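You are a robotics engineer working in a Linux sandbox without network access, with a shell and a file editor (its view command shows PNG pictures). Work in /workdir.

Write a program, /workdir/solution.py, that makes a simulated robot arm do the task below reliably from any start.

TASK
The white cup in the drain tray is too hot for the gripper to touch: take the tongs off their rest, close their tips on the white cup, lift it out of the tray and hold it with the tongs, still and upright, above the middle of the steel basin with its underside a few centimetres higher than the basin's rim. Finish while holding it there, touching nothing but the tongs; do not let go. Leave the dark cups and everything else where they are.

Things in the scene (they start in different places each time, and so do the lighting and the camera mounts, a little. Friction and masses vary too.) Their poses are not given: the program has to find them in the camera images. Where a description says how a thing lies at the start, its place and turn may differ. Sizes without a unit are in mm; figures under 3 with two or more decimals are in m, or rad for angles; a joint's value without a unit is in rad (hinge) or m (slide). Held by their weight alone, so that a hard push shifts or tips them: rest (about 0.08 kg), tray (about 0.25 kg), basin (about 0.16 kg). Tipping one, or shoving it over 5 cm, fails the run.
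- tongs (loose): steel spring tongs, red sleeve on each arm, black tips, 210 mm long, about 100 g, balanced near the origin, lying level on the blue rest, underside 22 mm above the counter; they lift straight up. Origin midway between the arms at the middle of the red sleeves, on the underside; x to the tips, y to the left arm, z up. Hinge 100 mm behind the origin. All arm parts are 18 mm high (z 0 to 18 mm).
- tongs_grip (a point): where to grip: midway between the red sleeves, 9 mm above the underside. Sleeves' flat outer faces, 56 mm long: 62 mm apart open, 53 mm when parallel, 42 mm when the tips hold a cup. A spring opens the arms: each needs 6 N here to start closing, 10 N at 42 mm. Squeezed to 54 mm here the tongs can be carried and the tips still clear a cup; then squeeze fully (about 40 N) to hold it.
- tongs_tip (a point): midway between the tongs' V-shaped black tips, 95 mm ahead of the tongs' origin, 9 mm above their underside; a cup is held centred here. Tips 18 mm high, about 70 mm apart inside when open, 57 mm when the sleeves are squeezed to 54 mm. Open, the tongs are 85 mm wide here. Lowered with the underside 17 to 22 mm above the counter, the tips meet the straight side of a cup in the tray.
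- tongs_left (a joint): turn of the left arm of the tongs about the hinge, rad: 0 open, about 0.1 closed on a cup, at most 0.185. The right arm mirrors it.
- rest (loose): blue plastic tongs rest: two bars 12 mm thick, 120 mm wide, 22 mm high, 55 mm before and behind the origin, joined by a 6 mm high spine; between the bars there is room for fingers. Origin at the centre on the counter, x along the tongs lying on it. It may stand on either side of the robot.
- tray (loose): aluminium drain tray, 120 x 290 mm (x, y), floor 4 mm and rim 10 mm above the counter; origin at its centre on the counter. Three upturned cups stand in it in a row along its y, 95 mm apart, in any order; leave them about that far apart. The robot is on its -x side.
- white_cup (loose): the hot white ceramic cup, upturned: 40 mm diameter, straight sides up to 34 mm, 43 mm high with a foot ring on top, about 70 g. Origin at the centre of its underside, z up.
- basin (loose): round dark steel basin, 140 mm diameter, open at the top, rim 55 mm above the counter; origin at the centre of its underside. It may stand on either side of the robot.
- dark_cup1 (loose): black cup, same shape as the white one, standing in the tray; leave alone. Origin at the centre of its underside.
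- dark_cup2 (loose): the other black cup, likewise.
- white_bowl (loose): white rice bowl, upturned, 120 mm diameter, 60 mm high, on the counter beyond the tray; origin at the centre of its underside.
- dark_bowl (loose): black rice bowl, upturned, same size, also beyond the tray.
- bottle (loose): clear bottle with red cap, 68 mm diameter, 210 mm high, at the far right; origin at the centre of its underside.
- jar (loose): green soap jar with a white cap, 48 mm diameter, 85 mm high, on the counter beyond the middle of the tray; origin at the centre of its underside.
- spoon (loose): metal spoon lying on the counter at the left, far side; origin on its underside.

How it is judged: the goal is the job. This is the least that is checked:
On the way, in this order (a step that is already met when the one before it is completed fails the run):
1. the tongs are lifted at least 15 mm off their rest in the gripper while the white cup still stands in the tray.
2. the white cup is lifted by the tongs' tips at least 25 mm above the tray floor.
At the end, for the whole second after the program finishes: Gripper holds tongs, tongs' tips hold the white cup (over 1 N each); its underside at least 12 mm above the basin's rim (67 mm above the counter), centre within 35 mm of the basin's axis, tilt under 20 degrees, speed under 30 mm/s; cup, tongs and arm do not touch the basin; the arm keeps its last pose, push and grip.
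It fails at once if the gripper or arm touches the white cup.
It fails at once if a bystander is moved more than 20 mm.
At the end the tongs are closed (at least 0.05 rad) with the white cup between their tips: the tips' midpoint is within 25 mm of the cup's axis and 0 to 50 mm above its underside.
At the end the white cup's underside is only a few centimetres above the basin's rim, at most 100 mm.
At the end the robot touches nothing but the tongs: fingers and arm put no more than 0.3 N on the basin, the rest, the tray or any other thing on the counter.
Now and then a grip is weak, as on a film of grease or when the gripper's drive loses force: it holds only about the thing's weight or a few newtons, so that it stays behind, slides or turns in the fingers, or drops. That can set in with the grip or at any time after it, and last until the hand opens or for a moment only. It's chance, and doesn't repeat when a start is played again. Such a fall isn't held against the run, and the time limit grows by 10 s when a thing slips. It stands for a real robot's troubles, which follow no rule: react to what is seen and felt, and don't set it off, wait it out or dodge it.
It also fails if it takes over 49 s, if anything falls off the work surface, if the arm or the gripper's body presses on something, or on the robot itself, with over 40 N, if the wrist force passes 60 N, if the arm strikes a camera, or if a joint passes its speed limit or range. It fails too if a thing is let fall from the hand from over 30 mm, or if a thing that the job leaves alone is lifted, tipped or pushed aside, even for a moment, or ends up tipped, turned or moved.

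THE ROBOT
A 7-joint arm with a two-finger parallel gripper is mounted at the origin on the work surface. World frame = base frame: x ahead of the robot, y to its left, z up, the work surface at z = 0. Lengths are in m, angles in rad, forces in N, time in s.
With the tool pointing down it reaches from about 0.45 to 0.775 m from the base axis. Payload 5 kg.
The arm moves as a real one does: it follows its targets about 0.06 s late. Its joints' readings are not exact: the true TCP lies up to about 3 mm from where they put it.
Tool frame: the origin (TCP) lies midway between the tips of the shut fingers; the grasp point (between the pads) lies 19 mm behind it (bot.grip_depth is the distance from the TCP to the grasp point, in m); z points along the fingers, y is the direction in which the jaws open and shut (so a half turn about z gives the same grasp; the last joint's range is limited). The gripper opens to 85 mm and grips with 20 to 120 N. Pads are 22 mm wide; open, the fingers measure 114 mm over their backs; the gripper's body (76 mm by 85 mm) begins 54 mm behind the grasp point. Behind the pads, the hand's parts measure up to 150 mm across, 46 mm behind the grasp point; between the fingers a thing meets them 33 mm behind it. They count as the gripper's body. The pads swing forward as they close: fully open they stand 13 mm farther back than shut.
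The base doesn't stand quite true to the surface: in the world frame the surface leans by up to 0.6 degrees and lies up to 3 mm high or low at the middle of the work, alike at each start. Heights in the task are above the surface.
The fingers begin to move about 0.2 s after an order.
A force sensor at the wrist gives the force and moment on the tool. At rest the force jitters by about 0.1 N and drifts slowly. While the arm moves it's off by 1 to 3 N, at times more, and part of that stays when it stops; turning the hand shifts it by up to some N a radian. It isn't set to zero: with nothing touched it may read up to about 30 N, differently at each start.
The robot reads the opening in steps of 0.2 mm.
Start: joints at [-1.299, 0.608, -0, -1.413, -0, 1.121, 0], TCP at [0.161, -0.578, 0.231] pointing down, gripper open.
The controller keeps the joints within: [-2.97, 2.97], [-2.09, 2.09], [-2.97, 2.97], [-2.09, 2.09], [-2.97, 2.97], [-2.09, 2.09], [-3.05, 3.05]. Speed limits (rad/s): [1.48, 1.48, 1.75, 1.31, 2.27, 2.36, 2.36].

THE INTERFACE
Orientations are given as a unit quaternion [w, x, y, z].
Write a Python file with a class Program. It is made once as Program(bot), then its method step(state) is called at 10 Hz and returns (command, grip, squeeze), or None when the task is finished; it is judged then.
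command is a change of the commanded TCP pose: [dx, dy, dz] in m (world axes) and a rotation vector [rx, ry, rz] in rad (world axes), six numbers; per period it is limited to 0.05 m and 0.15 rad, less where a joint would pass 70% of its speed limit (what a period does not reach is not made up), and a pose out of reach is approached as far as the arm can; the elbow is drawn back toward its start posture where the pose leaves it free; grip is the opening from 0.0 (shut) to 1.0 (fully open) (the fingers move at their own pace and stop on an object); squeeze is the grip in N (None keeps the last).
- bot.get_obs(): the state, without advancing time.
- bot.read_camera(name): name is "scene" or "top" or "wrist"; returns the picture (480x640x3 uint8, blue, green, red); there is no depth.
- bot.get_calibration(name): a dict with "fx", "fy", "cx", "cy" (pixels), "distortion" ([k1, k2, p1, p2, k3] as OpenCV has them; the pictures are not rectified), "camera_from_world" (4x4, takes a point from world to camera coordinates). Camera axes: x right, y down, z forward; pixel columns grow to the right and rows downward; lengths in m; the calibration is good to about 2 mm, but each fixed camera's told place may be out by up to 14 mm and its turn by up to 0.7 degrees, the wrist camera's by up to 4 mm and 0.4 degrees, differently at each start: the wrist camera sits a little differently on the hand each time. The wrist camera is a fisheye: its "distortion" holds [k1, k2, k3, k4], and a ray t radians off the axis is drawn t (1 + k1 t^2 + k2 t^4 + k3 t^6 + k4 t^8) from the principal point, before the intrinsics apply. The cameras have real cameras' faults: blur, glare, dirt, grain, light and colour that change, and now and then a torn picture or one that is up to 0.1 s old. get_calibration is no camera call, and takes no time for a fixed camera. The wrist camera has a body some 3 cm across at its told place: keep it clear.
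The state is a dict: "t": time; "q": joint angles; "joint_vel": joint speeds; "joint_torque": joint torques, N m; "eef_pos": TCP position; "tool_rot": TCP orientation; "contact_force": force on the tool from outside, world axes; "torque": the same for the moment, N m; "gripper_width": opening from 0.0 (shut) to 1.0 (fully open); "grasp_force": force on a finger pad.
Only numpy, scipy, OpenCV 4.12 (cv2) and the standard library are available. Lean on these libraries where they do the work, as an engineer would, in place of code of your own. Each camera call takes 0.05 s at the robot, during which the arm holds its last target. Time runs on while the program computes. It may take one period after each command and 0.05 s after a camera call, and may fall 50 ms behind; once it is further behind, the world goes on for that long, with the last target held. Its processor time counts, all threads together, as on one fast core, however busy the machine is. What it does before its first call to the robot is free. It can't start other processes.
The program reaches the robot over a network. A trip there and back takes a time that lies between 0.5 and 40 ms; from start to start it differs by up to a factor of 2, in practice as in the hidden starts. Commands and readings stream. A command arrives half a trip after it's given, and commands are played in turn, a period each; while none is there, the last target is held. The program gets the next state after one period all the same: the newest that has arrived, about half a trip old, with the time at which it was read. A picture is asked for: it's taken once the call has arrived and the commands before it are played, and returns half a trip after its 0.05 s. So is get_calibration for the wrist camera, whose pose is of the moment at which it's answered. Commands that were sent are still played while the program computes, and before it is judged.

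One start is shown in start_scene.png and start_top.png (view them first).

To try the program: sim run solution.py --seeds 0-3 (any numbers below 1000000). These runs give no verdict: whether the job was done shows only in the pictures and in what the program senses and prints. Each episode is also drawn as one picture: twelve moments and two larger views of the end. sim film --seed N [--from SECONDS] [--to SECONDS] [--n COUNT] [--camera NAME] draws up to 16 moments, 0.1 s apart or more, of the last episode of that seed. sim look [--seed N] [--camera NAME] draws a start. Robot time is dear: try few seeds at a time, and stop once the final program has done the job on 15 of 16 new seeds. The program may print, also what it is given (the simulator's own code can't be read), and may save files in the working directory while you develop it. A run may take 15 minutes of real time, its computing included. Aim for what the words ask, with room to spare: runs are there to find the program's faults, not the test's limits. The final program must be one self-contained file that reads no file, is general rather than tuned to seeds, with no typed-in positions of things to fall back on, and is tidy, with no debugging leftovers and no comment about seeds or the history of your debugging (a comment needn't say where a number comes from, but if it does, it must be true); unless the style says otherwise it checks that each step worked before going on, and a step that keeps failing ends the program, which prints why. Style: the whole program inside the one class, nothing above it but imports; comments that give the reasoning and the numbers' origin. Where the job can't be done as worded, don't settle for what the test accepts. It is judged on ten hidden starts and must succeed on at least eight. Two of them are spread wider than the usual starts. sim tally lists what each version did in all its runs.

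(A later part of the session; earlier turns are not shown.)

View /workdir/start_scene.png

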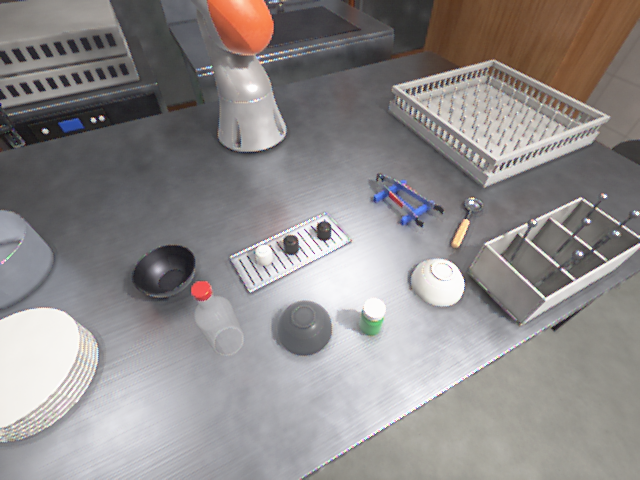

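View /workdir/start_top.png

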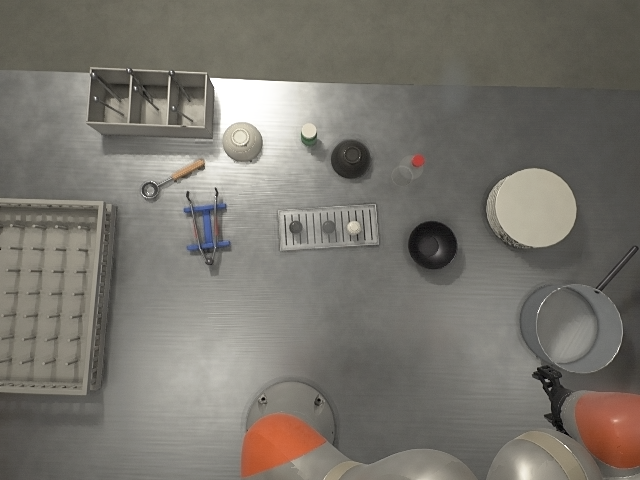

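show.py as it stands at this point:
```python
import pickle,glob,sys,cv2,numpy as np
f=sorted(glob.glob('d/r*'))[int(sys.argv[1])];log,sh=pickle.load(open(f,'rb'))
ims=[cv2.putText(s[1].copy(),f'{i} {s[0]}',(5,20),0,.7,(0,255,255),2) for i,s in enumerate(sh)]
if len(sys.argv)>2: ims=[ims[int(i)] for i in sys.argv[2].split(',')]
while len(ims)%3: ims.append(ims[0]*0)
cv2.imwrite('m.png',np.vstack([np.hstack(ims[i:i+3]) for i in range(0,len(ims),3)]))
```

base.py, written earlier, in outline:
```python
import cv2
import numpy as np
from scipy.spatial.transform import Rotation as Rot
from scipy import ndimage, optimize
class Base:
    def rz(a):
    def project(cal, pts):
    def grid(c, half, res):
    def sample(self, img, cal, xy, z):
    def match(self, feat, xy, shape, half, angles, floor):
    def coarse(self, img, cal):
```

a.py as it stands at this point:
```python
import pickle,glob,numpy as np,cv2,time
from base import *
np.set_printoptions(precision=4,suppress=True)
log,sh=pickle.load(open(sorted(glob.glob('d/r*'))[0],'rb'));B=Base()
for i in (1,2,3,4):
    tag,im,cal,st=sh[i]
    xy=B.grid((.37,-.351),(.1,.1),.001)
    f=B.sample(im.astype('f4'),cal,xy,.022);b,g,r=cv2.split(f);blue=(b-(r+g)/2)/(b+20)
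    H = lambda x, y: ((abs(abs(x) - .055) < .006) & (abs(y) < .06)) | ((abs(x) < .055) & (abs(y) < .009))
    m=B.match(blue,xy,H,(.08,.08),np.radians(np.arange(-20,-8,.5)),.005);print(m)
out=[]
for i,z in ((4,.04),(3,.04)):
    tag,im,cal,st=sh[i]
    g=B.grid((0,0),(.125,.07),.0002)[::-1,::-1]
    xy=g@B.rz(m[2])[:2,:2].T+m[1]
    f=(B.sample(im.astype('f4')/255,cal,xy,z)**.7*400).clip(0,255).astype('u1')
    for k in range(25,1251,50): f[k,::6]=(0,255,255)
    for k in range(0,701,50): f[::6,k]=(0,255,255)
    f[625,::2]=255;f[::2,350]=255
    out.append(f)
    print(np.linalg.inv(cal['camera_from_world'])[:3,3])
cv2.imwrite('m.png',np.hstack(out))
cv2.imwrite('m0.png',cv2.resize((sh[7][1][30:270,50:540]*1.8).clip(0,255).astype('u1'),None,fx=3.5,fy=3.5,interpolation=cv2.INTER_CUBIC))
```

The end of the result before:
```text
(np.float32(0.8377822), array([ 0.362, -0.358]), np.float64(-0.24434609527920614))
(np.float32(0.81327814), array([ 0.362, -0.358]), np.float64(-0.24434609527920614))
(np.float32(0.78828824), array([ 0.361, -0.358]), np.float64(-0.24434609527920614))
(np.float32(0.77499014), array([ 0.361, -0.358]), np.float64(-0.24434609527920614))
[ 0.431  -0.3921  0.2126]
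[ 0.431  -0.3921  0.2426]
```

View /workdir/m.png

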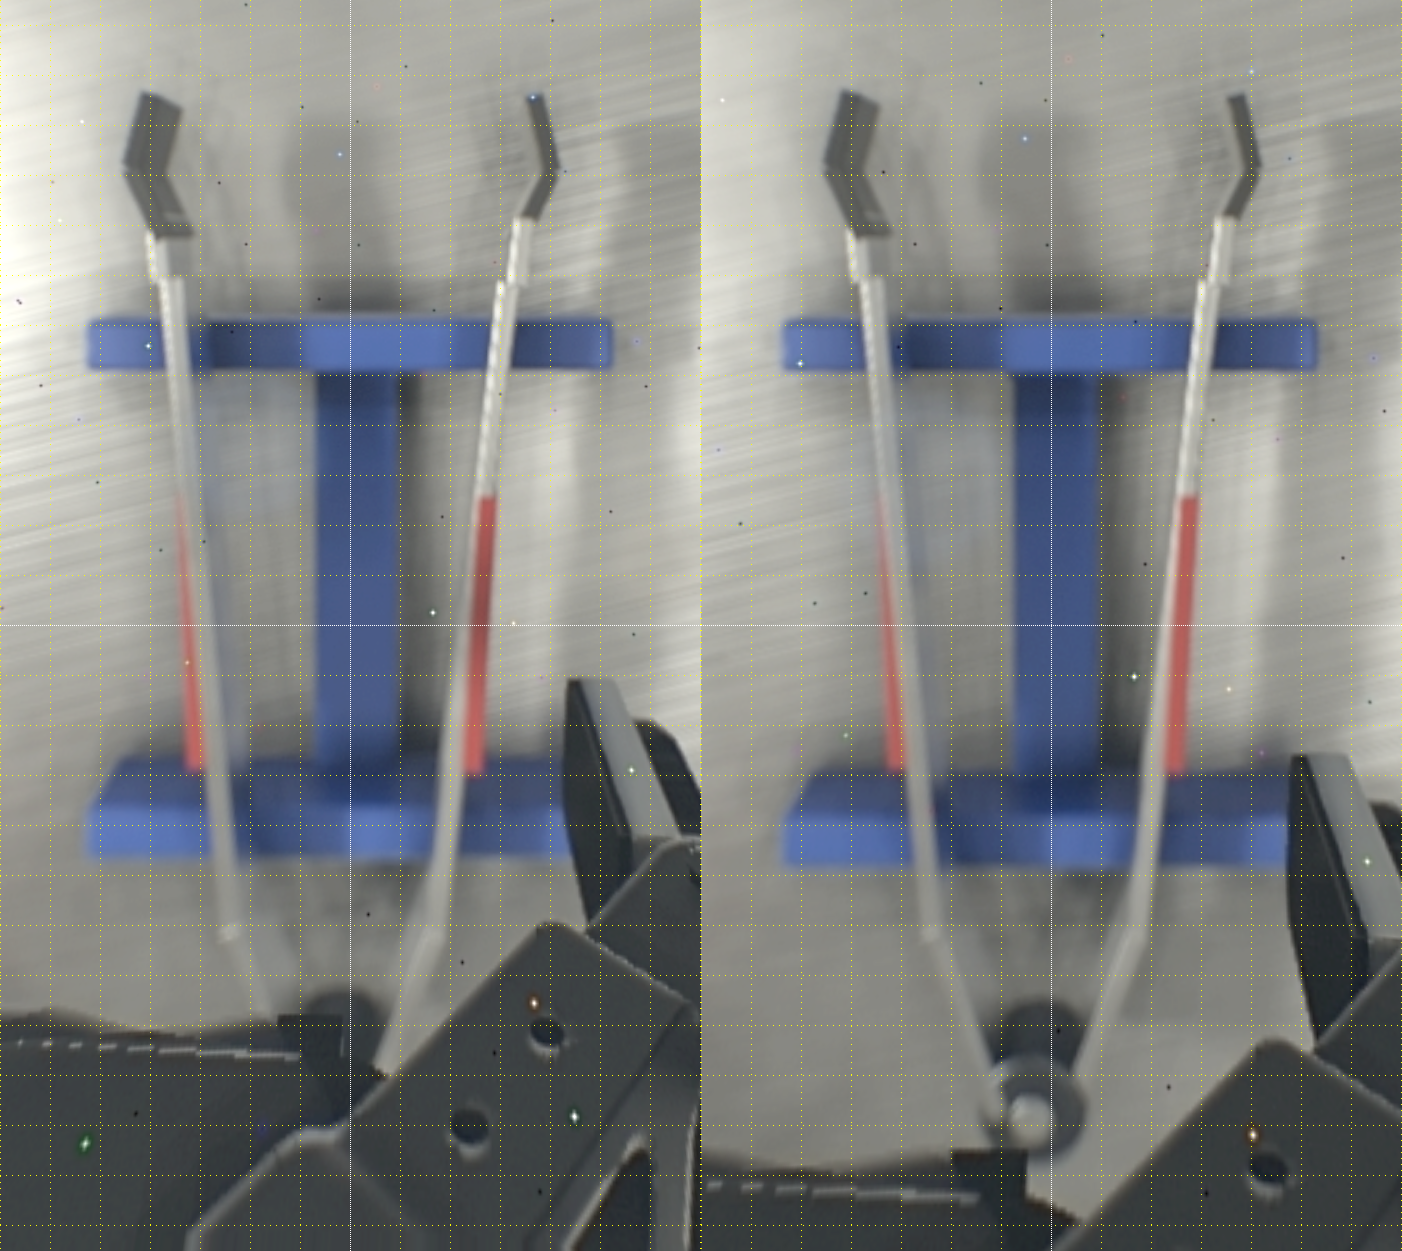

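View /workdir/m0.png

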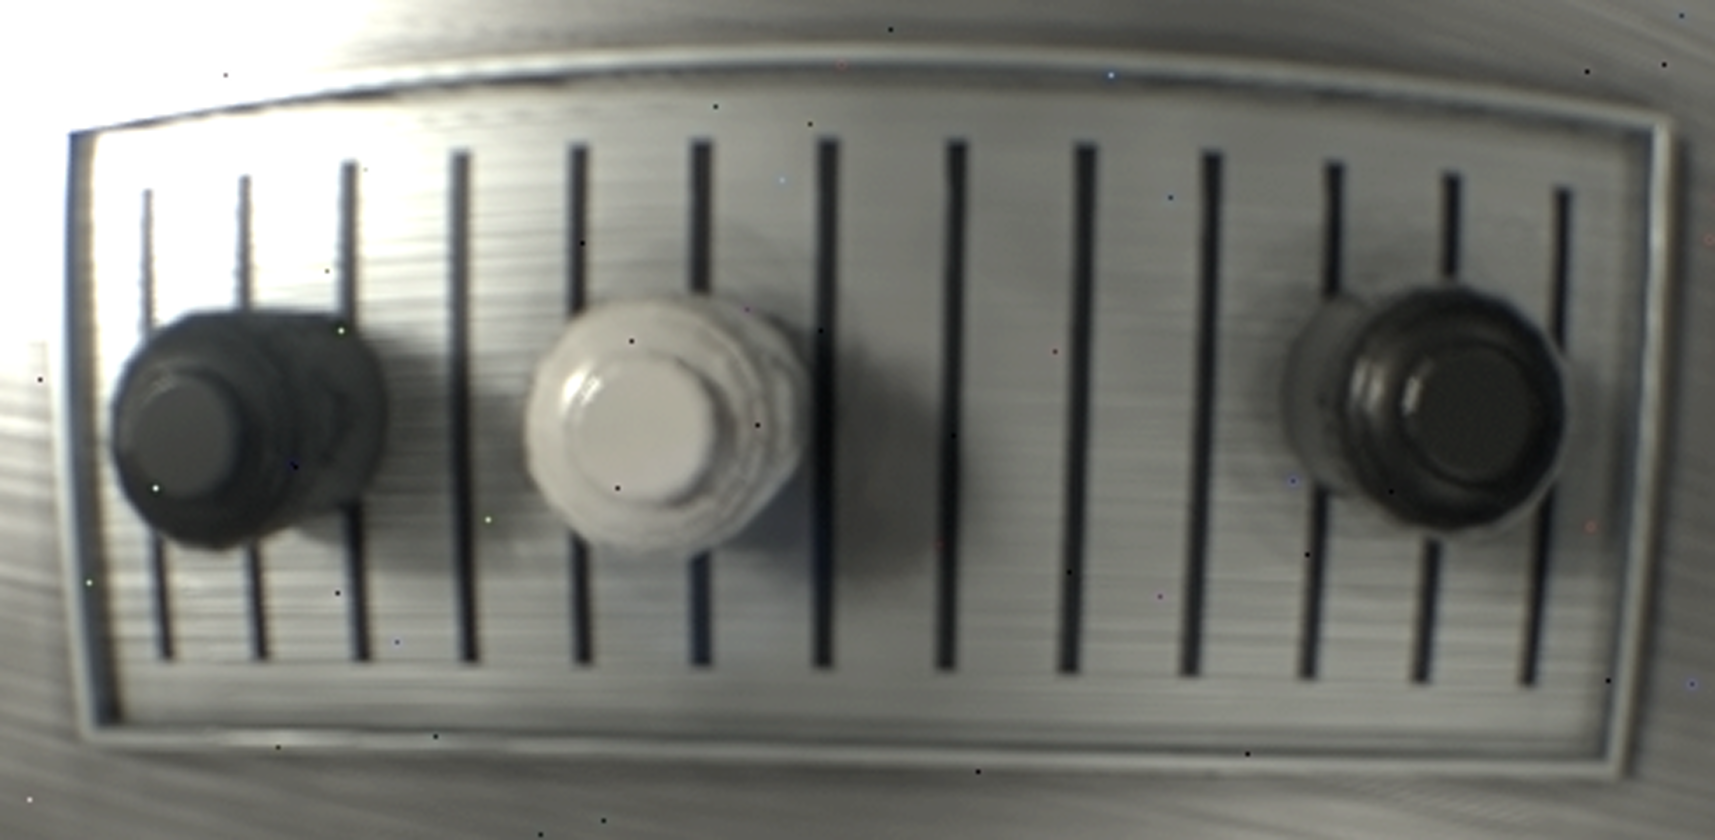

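```bash
cd /workdir; cat > mot.py <<'E'
class Mot(Base):
    def __init__(self, bot):
        self.bot = bot; self.s = bot.get_obs(); self.grip, self.squeeze = 1.0, 20.0
        T=self.tool(); self.pose=np.r_[T[:3,3],np.arctan2(T[1,0],T[0,0]),0]
        self.log=[]; self.shots=[]
        self.job = self.run()
    def step(self, st):
        self.s = st; self.log.append((st,self.pose.copy(),self.grip))
        c = next(self.job, None)
        if c is None:
            import pickle,time
            pickle.dump((self.log,self.shots),open(f'd/r{time.time():.3f}.pkl','wb')); return None
        return c, self.grip, self.squeeze
    def tool(self):
        T = np.eye(4); T[:3, :3] = Rot.from_quat(self.s['tool_rot'], scalar_first=True).as_matrix(); T[:3, 3] = self.s['eef_pos']; return T
    def wait(self, n):
        for _ in range(n): yield np.zeros(6)
    def move(self, goal, speed=.4):
        u = np.linspace(0, 1, 41)[:, None]
        pol = lambda p: np.array([np.hypot(p[0], p[1]), np.arctan2(p[1], p[0]), *p[2:]])
        r, th, z, ya, ti = (pol(self.pose) * (1 - u) + pol(goal) * u).T
        path = np.stack([r * np.cos(th), r * np.sin(th), z, ya, ti], 1)
        w=path[:,:3]+Rot.from_euler('ZY',path[:,3:]).apply([0,0,.299])
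        r=np.hypot(w[:,0],w[:,1]);h=w[:,2]-.36;th=np.arctan2(w[:,1],w[:,0])
        q4 = np.arccos(np.clip((r * r + h * h - .42 ** 2 - .4 ** 2) / (2 * .42 * .4), -1, 1))
        q2 = np.arctan2(r, h) - np.arctan2(.4 * np.sin(q4), .42 + .4 * np.cos(q4))
        q = np.stack([th, q2, q4, ti*3, ya - th], 1)
        dt = np.maximum((abs(np.diff(q, axis=0)) / (.6 * np.array([1.48, 1.48, 1.31, 2.36, 2.]))).max(1), np.linalg.norm(np.diff(path[:, :3], axis=0), axis=1) / speed) + 1e-6
        t = np.r_[0, np.cumsum(dt)]
        v = np.convolve(np.ones(int(np.ceil(t[-1] / .1))), [1, 2, 2, 1])
        for at in np.cumsum(v) / v.sum() * t[-1]:
            p = np.array([np.interp(at, t, c) for c in path.T])
            cmd = np.r_[p[:3] - self.pose[:3], (Rot.from_euler('ZY',p[3:])*Rot.from_euler('ZY',self.pose[3:]).inv()).as_rotvec()]
            self.pose = p
            yield cmd
    def shot(self, tag):
        yield from self.wait(2)
        a,b,c = [self.bot.read_camera('wrist') for _ in range(3)]; cal = self.bot.get_calibration('wrist')
        im=np.maximum(np.minimum(a,b),np.minimum(np.maximum(a,b),c))
        self.s=self.bot.get_obs()
        self.shots.append((tag, im, cal, self.s))
        print(tag, round(self.s['t'],2), np.round((self.s['eef_pos'] - self.pose[:3]) * 1e3, 1), round(self.s['gripper_width']*85,1), round(self.s['grasp_force'],1), np.round(self.s['contact_force'],1),np.round(self.s['torque'],3),self.s['q'].round(2))
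        return im,cal
    def cup(self,im,cal,c,z,reach):
        g=cv2.GaussianBlur(np.log(cv2.medianBlur(im,3).astype('f4').mean(2)+10),(0,0),1.2); gy,gx=np.gradient(g)
        eye=np.linalg.inv(cal['camera_from_world'])[:3,3]
        C=self.grid(c,(reach,reach),.001).reshape(-1,1,2); a=np.arange(48)*np.pi/24; n=np.stack([np.cos(a),np.sin(a)],1)
        P=C+.02*n; Z=z+.034*(((eye[:2]-P)*n).sum(-1)<0)
        uv=self.project(cal,np.dstack([P,Z])).astype('f4')
        P0=np.c_[c+.02*n,np.full(48,z+.034)]; t=self.project(cal,P0+np.c_[-n[:,1],n[:,0],0*a]*1e-3)-self.project(cal,P0); t/=np.linalg.norm(t,axis=1)[:,None]
        X,Y=cv2.remap(gx,uv,None,1),cv2.remap(gy,uv,None,1)
        s=(((X*t[:,1]-Y*t[:,0])**2-(X*t[:,0]+Y*t[:,1])**2)/(X*X+Y*Y+.012**2)).mean(1)
        return s.max(),C[s.argmax(),0]
E
cat > g1.py <<'E'
class Program(Mot):
    def run(self):
        im=self.bot.read_camera('top'); cal=self.bot.get_calibration('top'); self.shots.append(('top',im,cal,self.s))
        rest, tray, basin = self.coarse(im, cal)
        u=lambda a:np.array([np.cos(a),np.sin(a)])
        p=tray[1]-.05*u(tray[2])
        yield from self.move(np.r_[p,.2,tray[2],0])
        im,cal=yield from self.shot('tray')
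        xy=self.grid(tray[1],(.15,.22),.0015); grey=self.sample(im.astype('f4').mean(2),cal,xy,.004)
        hp = cv2.GaussianBlur(grey, (0, 0), 4) - cv2.GaussianBlur(grey, (0, 0), .8); hp /= np.sqrt(cv2.GaussianBlur(hp * hp, (0, 0), 8)) + 2
        S = lambda x, y: np.cos(y / .021 * 2 * np.pi) * (abs(x) < .045) * (abs(y) < .1365)
        tray = self.match(hp, xy, S, (.08, .16), tray[2]+np.radians(np.arange(-3, 4)), .05)
        slots=[tray[1]+k*.095*u(tray[2]+np.pi/2) for k in (-1,0,1)]
        br=[cv2.blur(self.sample(im.astype('f4').mean(2),cal,self.grid(c,(.03,.03),.001),.04),(24,24)).min() for c in slots]
        sc,cup=self.cup(im,cal,slots[np.argmax(br)],.004,.028);print(tray,br,sc,cup)
        tilt=max(0,np.arcsin((.425-np.hypot(*(cup-.095*u(tray[2]))))/.28));print('tilt',tilt)
        yield from self.move(np.r_[rest[1],.12,rest[2],0])
        im,cal=yield from self.shot('rest')
        xy=self.grid(rest[1],(.1,.1),.001)
        b,g,r=cv2.split(self.sample(im.astype('f4'),cal,xy,.02));blue=(b-(r+g)/2)/(b+20)
        H = lambda x, y: ((abs(abs(x) - .055) < .006) & (abs(y) < .06)) | ((abs(x) < .055) & (abs(y) < .009))
        rest=self.match(blue,xy,H,(.08,.08),rest[2]+np.radians(np.arange(-5,6,1)),.005);print(rest)
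        at=lambda p,z,a:np.r_[p-.015*np.sin(tilt)*u(a),z-.015*np.cos(tilt),a,tilt]
        yield from self.move(at(rest[1],.08,rest[2]))
        yield from self.shot('pre')
        yield from self.move(at(rest[1],.031,rest[2]),.1)
        yield from self.shot('down')
        self.grip=54/85; yield from self.wait(7)
        yield from self.shot('grip')
        yield from self.move(at(rest[1],.08,rest[2]),.1)
        yield from self.shot('lift')
        a=tray[2]; p=cup-.095*u(a)
        yield from self.move(at(p,.08,a),.3)
        im,cal=yield from self.shot('hover')
        sc,c2=self.cup(im,cal,cup,.004,.015);print(sc,c2)
        yield from self.move(at(p,.0285,a),.06)
        yield from self.shot('low')
        self.grip=0;self.squeeze=40; yield from self.wait(7)
        yield from self.shot('sq')
        yield from self.move(at(p,.115,a),.1)
        yield from self.shot('up')
        a=np.arctan2(basin[1][1],basin[1][0])*.5
        yield from self.move(at(basin[1]-.095*u(a),.115,a),.25)
        yield from self.shot('end')
E
cat base.py mot.py g1.py > t.py; sim run t.py --seeds 0; python3 show.py -1; cp m.png m0.png;  sim run t.py --seeds 7; python3 show.py -1
```

View /workdir/m0.png

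View /workdir/m.png

```text
seed 0: ran (19.46 s, 0.24 s of it while the program computed)
  peaks (forces smoothed over 0.04 s; joint_speed as a share of its limit): {'wrist_N': 17.46, 'joint_speed': 0.49}
  printed:
    tray 2.82 [-0.  0. -0.] 85.0 0.0 [  3.8   8.1 -15. ] [ 0.151 -0.109 -0.028] [-0.28  0.3   0.39 -2.01 -0.15  0.86  0.04]
    (np.float32(0.3905266), array([0.4665, 0.012 ]), np.float64(0.15707963267948966)) [np.float32(35.787876), np.float32(33.979248), np.float32(86.64495)] 0.5310989779953968 [0.43963873 0.12183039]
    tilt 0.22703520357216433
    rest 4.72 [0. 0. 0.] 85.0 0.0 [  3.6   8.7 -15.4] [ 0.172 -0.043  0.015] [-0.82  0.62  0.06 -1.74 -0.05  0.79 -0.45]
    (np.float32(0.80919266), array([ 0.376, -0.371]), np.float64(-0.2792526803190927))
    pre 5.98 [-0.  0. -0.] 85.0 0.0 [  3.5   8.7 -14.7] [ 0.08  -0.394 -0.059] [-0.72  0.82 -0.01 -1.55 -0.11  0.97 -0.38]
    down 7.24 [-0.  0. -0.] 85.0 0.0 [  3.6   9.1 -14.9] [ 0.077 -0.393 -0.051] [-0.71  0.91 -0.03 -1.54 -0.1   0.89 -0.38]
    grip 8.4 [ 0.2 -0.3  0.5] 54.3 10.3 [4.  8.5 2.4] [ 0.233  0.295 -0.013] [-0.7   0.91 -0.04 -1.54 -0.09  0.89 -0.38]
    lift 9.66 [-0.  0. -0.] 54.2 7.7 [  3.7   8.5 -15.6] [ 0.053 -0.443 -0.053] [-0.7   0.82 -0.04 -1.55 -0.08  0.97 -0.4 ]
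    hover 12.12 [-0.  0. -0.] 54.2 7.7 [  4.    8.2 -15.9] [ 0.2   -0.523 -0.093] [ 0.16  0.6   0.14 -2.05 -0.07  0.72  0.19]
    0.5355393884411366 [0.43963873 0.12483039]
    low 13.78 [-0.  0. -0.] 54.2 7.7 [  3.    8.2 -15.6] [ 0.205 -0.497 -0.075] [ 0.19  0.72  0.11 -2.04 -0.08  0.61  0.19]
    sq 14.93 [-0.  0. -0.] 41.3 42.8 [  2.9   8.2 -14.6] [ 0.212 -0.495 -0.078] [ 0.19  0.72  0.11 -2.04 -0.08  0.61  0.19]
    up 16.59 [-0. -0. -0.] 41.3 42.7 [  3.4   8.2 -16.6] [ 0.207 -0.454 -0.084] [ 0.19  0.51  0.1  -2.05 -0.03  0.81  0.15]
    end 18.15 [-0.  -0.  -0.1] 41.3 42.7 [  3.5   8.6 -16.4] [ 0.244 -0.478 -0.087] [ 0.43  0.77  0.11 -1.55 -0.02  1.05  0.28]
seed 0 drawn, picture: /workdir/pics/film_5_0.png
1 run
seed 7: ran (19.26 s, 0.23 s of it while the program computed)
  peaks (forces smoothed over 0.04 s; joint_speed as a share of its limit): {'wrist_N': 12.82, 'joint_speed': 0.5}
  printed:
    tray 3.01 [ 0. -0.  0.] 85.0 0.0 [ 2.4 -7.9  1. ] [-0.17  -0.056 -0.086] [-0.19  0.58  0.3  -1.58 -0.19  1.01 -0.04]
    (np.float32(0.3966566), array([0.609, 0.027]), np.float64(0.20943951023931956)) [np.float32(66.24592), np.float32(42.050056), np.float32(40.91925)] 0.53578586478787 [ 0.63175161 -0.05692402]
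    tilt 0
    rest 4.72 [ 0. -0.  0.] 85.0 0.0 [ 2.3 -7.9  0.9] [-0.167 -0.069 -0.094] [ 0.47  0.8   0.12 -1.4  -0.1   0.95  0.79]
    (np.float32(0.78422666), array([0.537, 0.328]), np.float64(-0.15707963267948966))
    pre 5.67 [0. 0. 0.] 85.0 0.0 [ 2.  -8.1  0.8] [-0.174 -0.057 -0.1  ] [ 0.49  0.89  0.09 -1.39 -0.09  0.86  0.76]
    down 6.93 [-0.  0.  0.] 85.0 0.0 [ 2.4 -8.2  1.4] [-0.167 -0.07  -0.107] [ 0.51  0.97  0.06 -1.39 -0.06  0.79  0.75]
    grip 8.09 [0.4 0.2 0.5] 54.2 8.8 [ 2.5 -8.2 14. ] [-0.216 -0.139 -0.115] [ 0.52  0.97  0.04 -1.39 -0.05  0.79  0.74]
    lift 9.35 [-0. -0. -0.] 54.2 7.4 [ 2.2 -7.8 -0.3] [-0.167 -0.063 -0.098] [ 0.53  0.89  0.03 -1.39 -0.03  0.86  0.72]
    hover 11.52 [-0. -0. -0.] 54.2 7.4 [ 2.2 -8.3 -0.2] [-0.17  -0.073 -0.084] [-0.2   0.75  0.09 -1.69 -0.09  0.71 -0.28]
    0.4296837207827928 [ 0.63475161 -0.05892402]
    low 13.18 [-0.  0. -0.] 54.2 7.4 [ 2.4 -7.9  0.1] [-0.163 -0.072 -0.094] [-0.18  0.84  0.05 -1.68 -0.06  0.62 -0.3 ]
    sq 14.33 [-0. -0. -0.] 40.7 42.2 [ 2.2 -8.2  0.6] [-0.19  -0.071 -0.101] [-0.17  0.84  0.03 -1.68 -0.04  0.62 -0.32]
    up 15.99 [-0.1 -0.  -0. ] 40.7 42.2 [ 1.8 -8.2 -0.6] [-0.182  0.01  -0.081] [-0.16  0.68  0.03 -1.69 -0.02  0.77 -0.33]
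    end 17.95 [-0.  0. -0.] 40.7 42.2 [ 2.3 -7.8 -0.9] [-0.159 -0.01  -0.121] [-0.61  0.71 -0.08 -1.63  0.08  0.8  -0.42]
seed 7 drawn, picture: /workdir/pics/film_6_7.png
1 run
```

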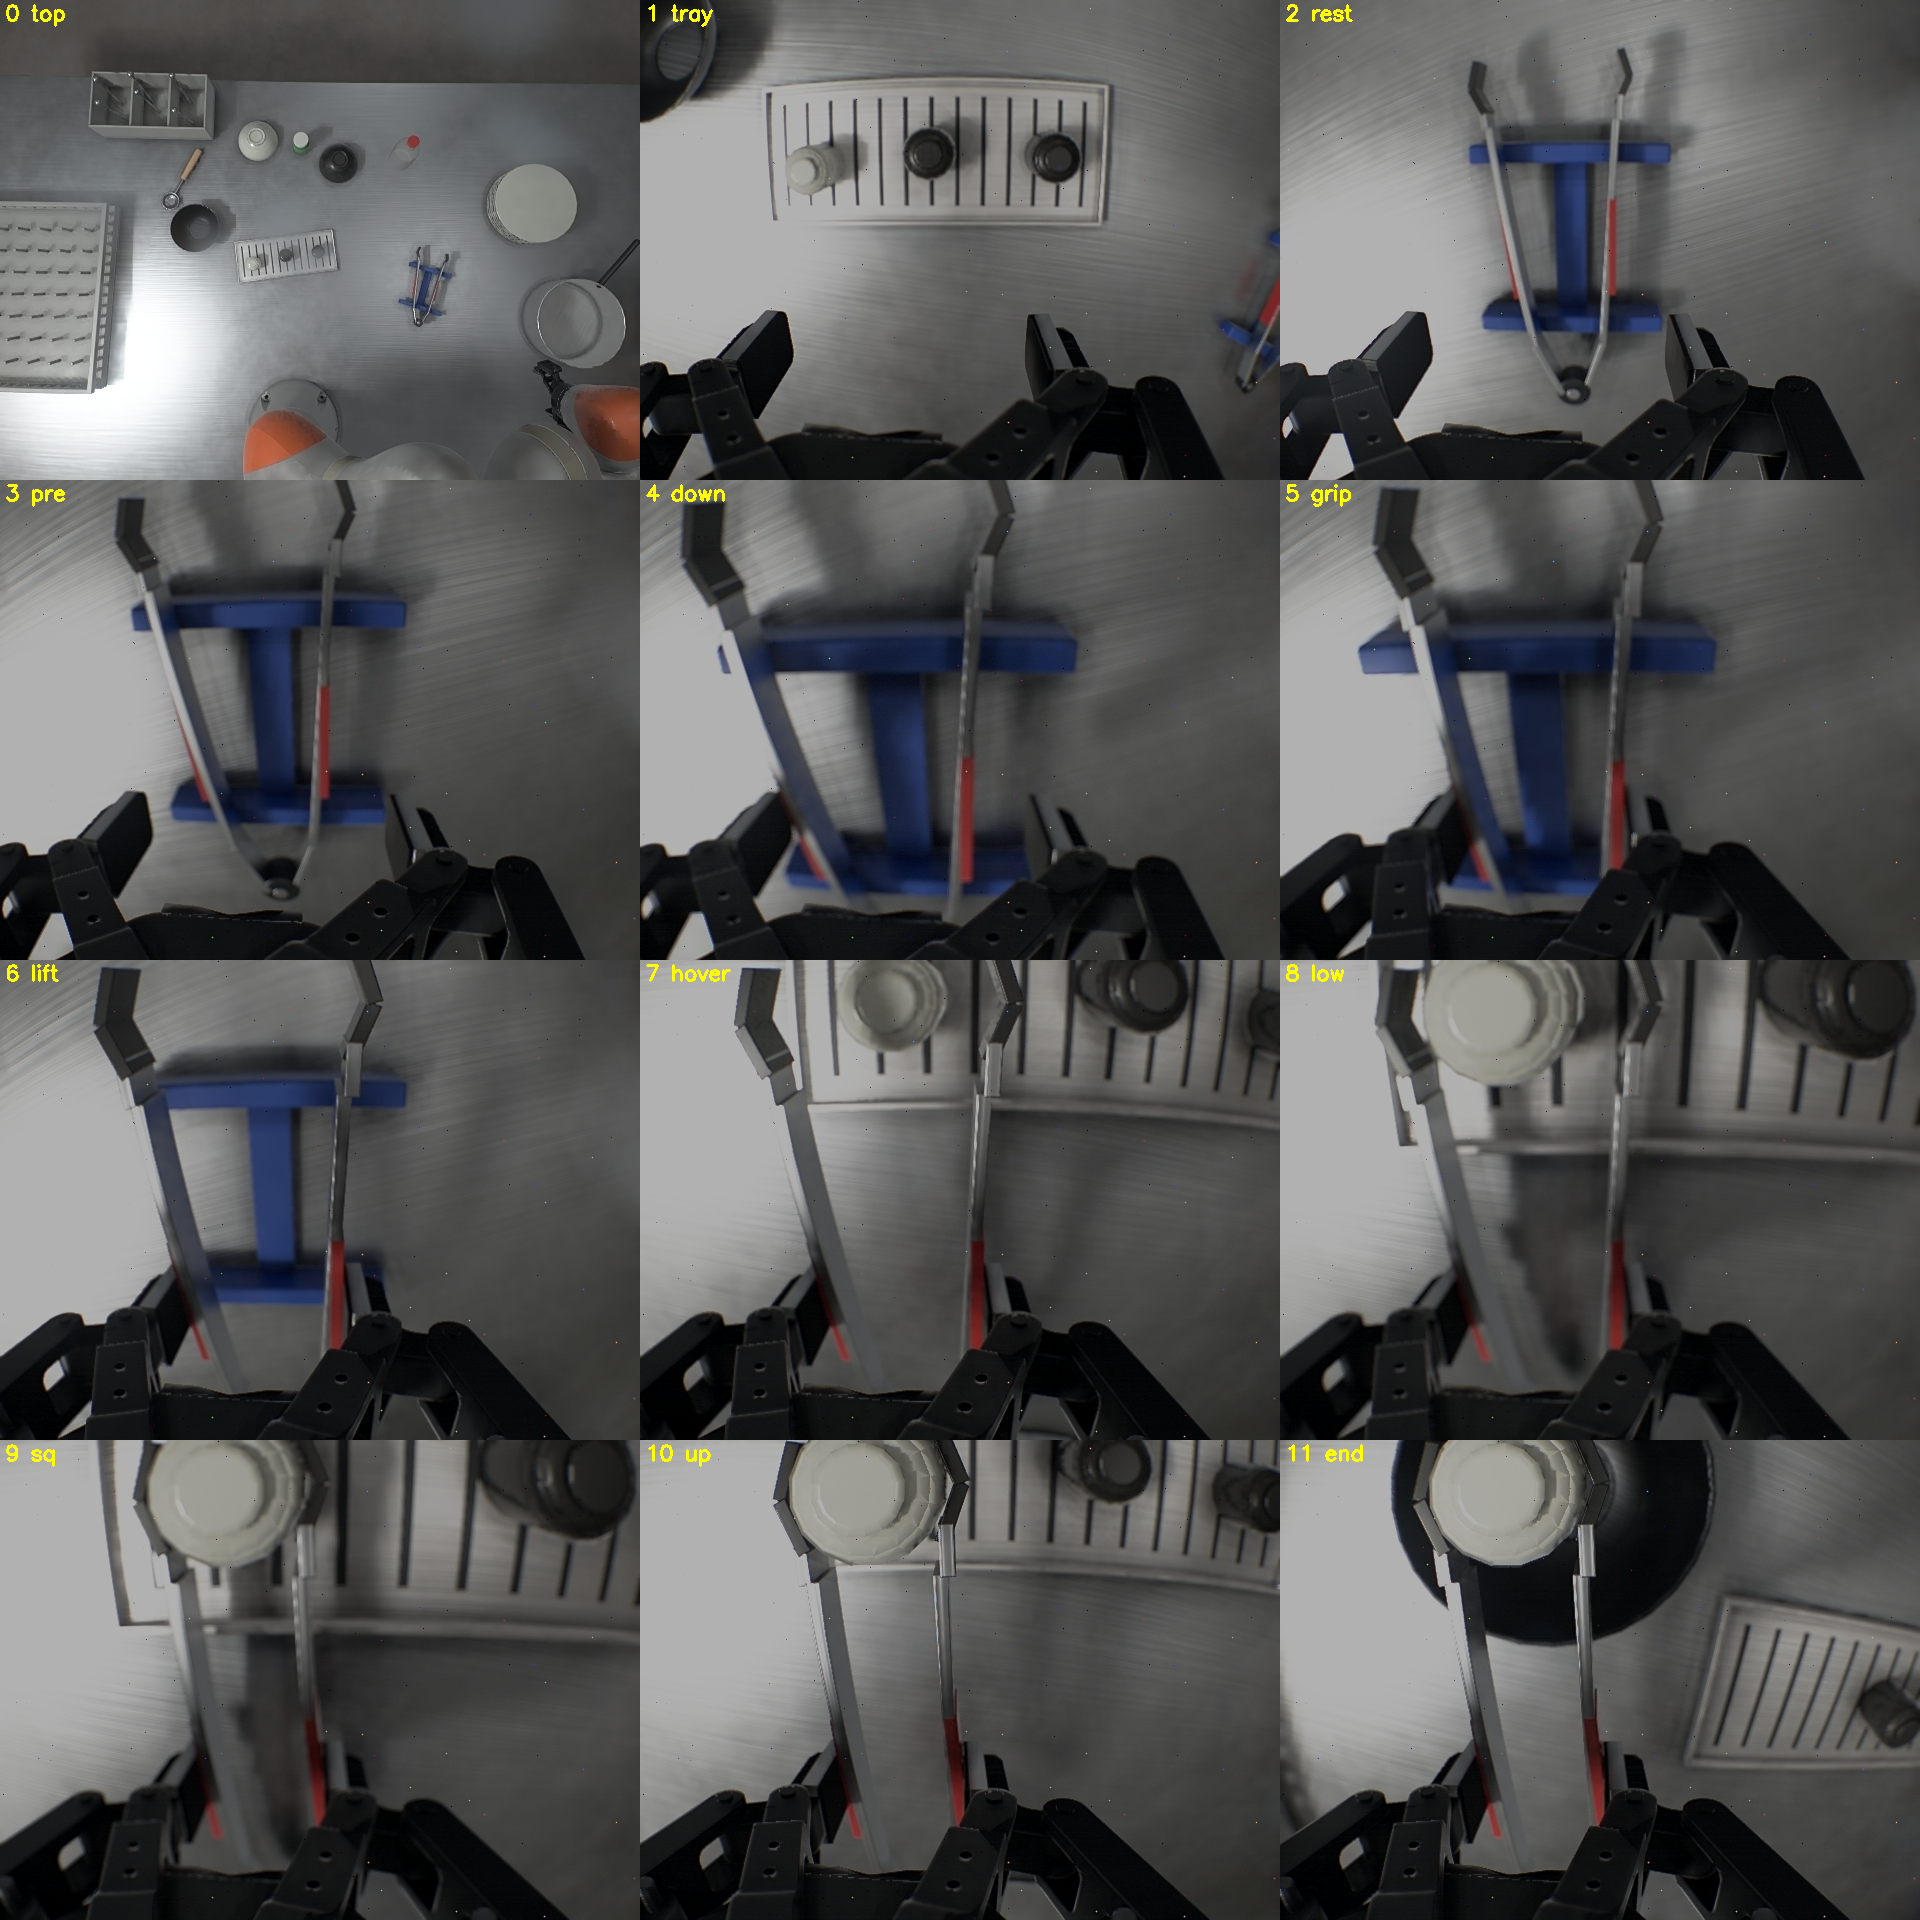

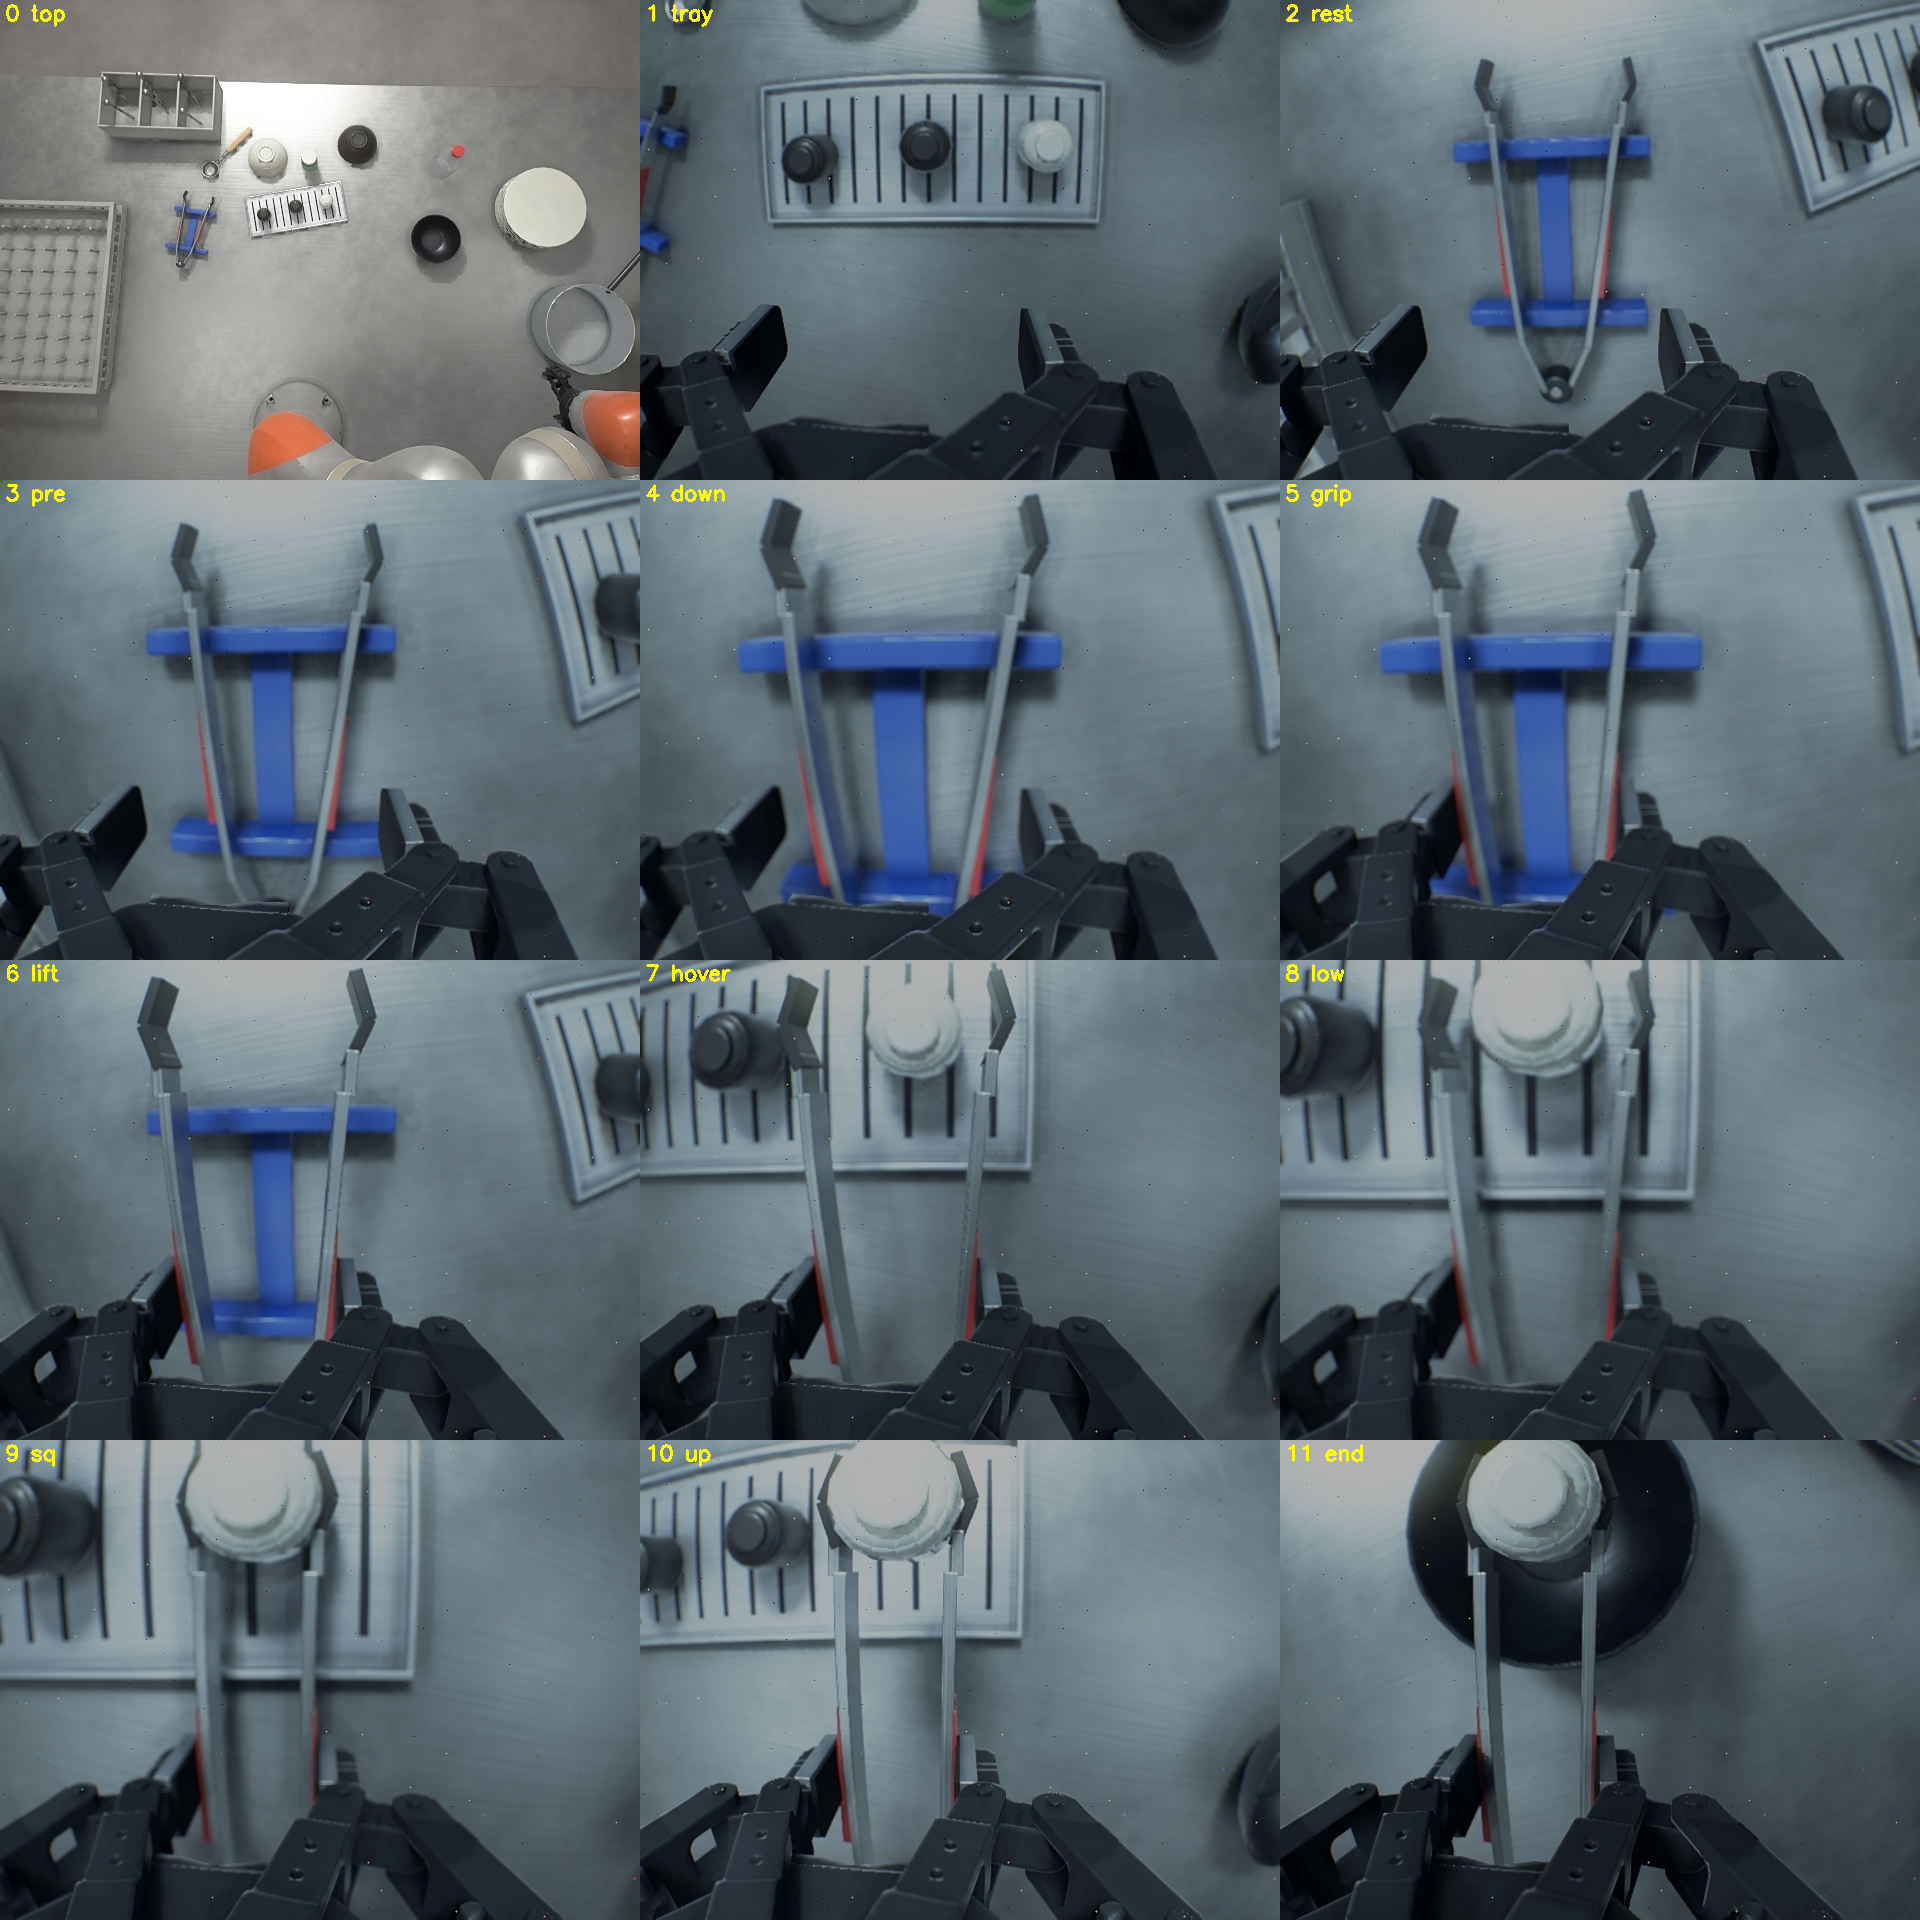

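```bash
cd /workdir; cat > a.py <<'E'
import pickle,glob,numpy as np,cv2,time
from base import *
np.set_printoptions(precision=5,suppress=True)
B=Base();out=[]
for f in sorted(glob.glob('d/r*')):
    log,sh=pickle.load(open(f,'rb'))
    tag,im,cal,st=sh[1]
    T=np.eye(4);T[:3,:3]=Rot.from_quat(st['tool_rot'],scalar_first=True).as_matrix()@np.diag([1,-1,-1]);T[:3,3]=st['eef_pos']
    c=dict(cal,camera_from_world=cal['camera_from_world']@T);print(np.linalg.inv(c['camera_from_world']))
    k=4;v=cv2.resize(((im/255)**.6*330).clip(0,255).astype('u1'),None,fx=k,fy=k,interpolation=cv2.INTER_CUBIC)
    for s in(1,-1):
        P=np.array([[.011,.0425,.05],[.011,.0425,.013],[-.011,.0425,.013],[-.011,.0425,.05],[.011,.0425,.05],[.011,.05,.05],[.011,.05,.013],[.011,.0425,.013]])*[1,s,1]
        cv2.polylines(v,[((B.project(c,P)+.5)*k).astype('i4')],False,(0,255,0))
    out.append(v[290*k:430*k,40*k:480*k])
cv2.imwrite('m.png',np.vstack(out))
E
python3 a.py
```

View /workdir/m.png

```text
[[ 0.00023 -0.96108 -0.27627  0.07092]
 [-1.      -0.00016 -0.00028 -0.02237]
 [ 0.00023  0.27627 -0.96108  0.14257]
 [ 0.       0.       0.       1.     ]]
[[ 0.00022 -0.96108 -0.27627  0.07092]
 [-1.      -0.00015 -0.00026 -0.02236]
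 [ 0.00021  0.27627 -0.96108  0.14258]
 [ 0.       0.       0.       1.     ]]
[[ 0.00019 -0.96108 -0.27628  0.07091]
 [-1.      -0.00013 -0.00025 -0.02237]
 [ 0.00021  0.27628 -0.96108  0.14258]
 [ 0.       0.       0.       1.     ]]
```

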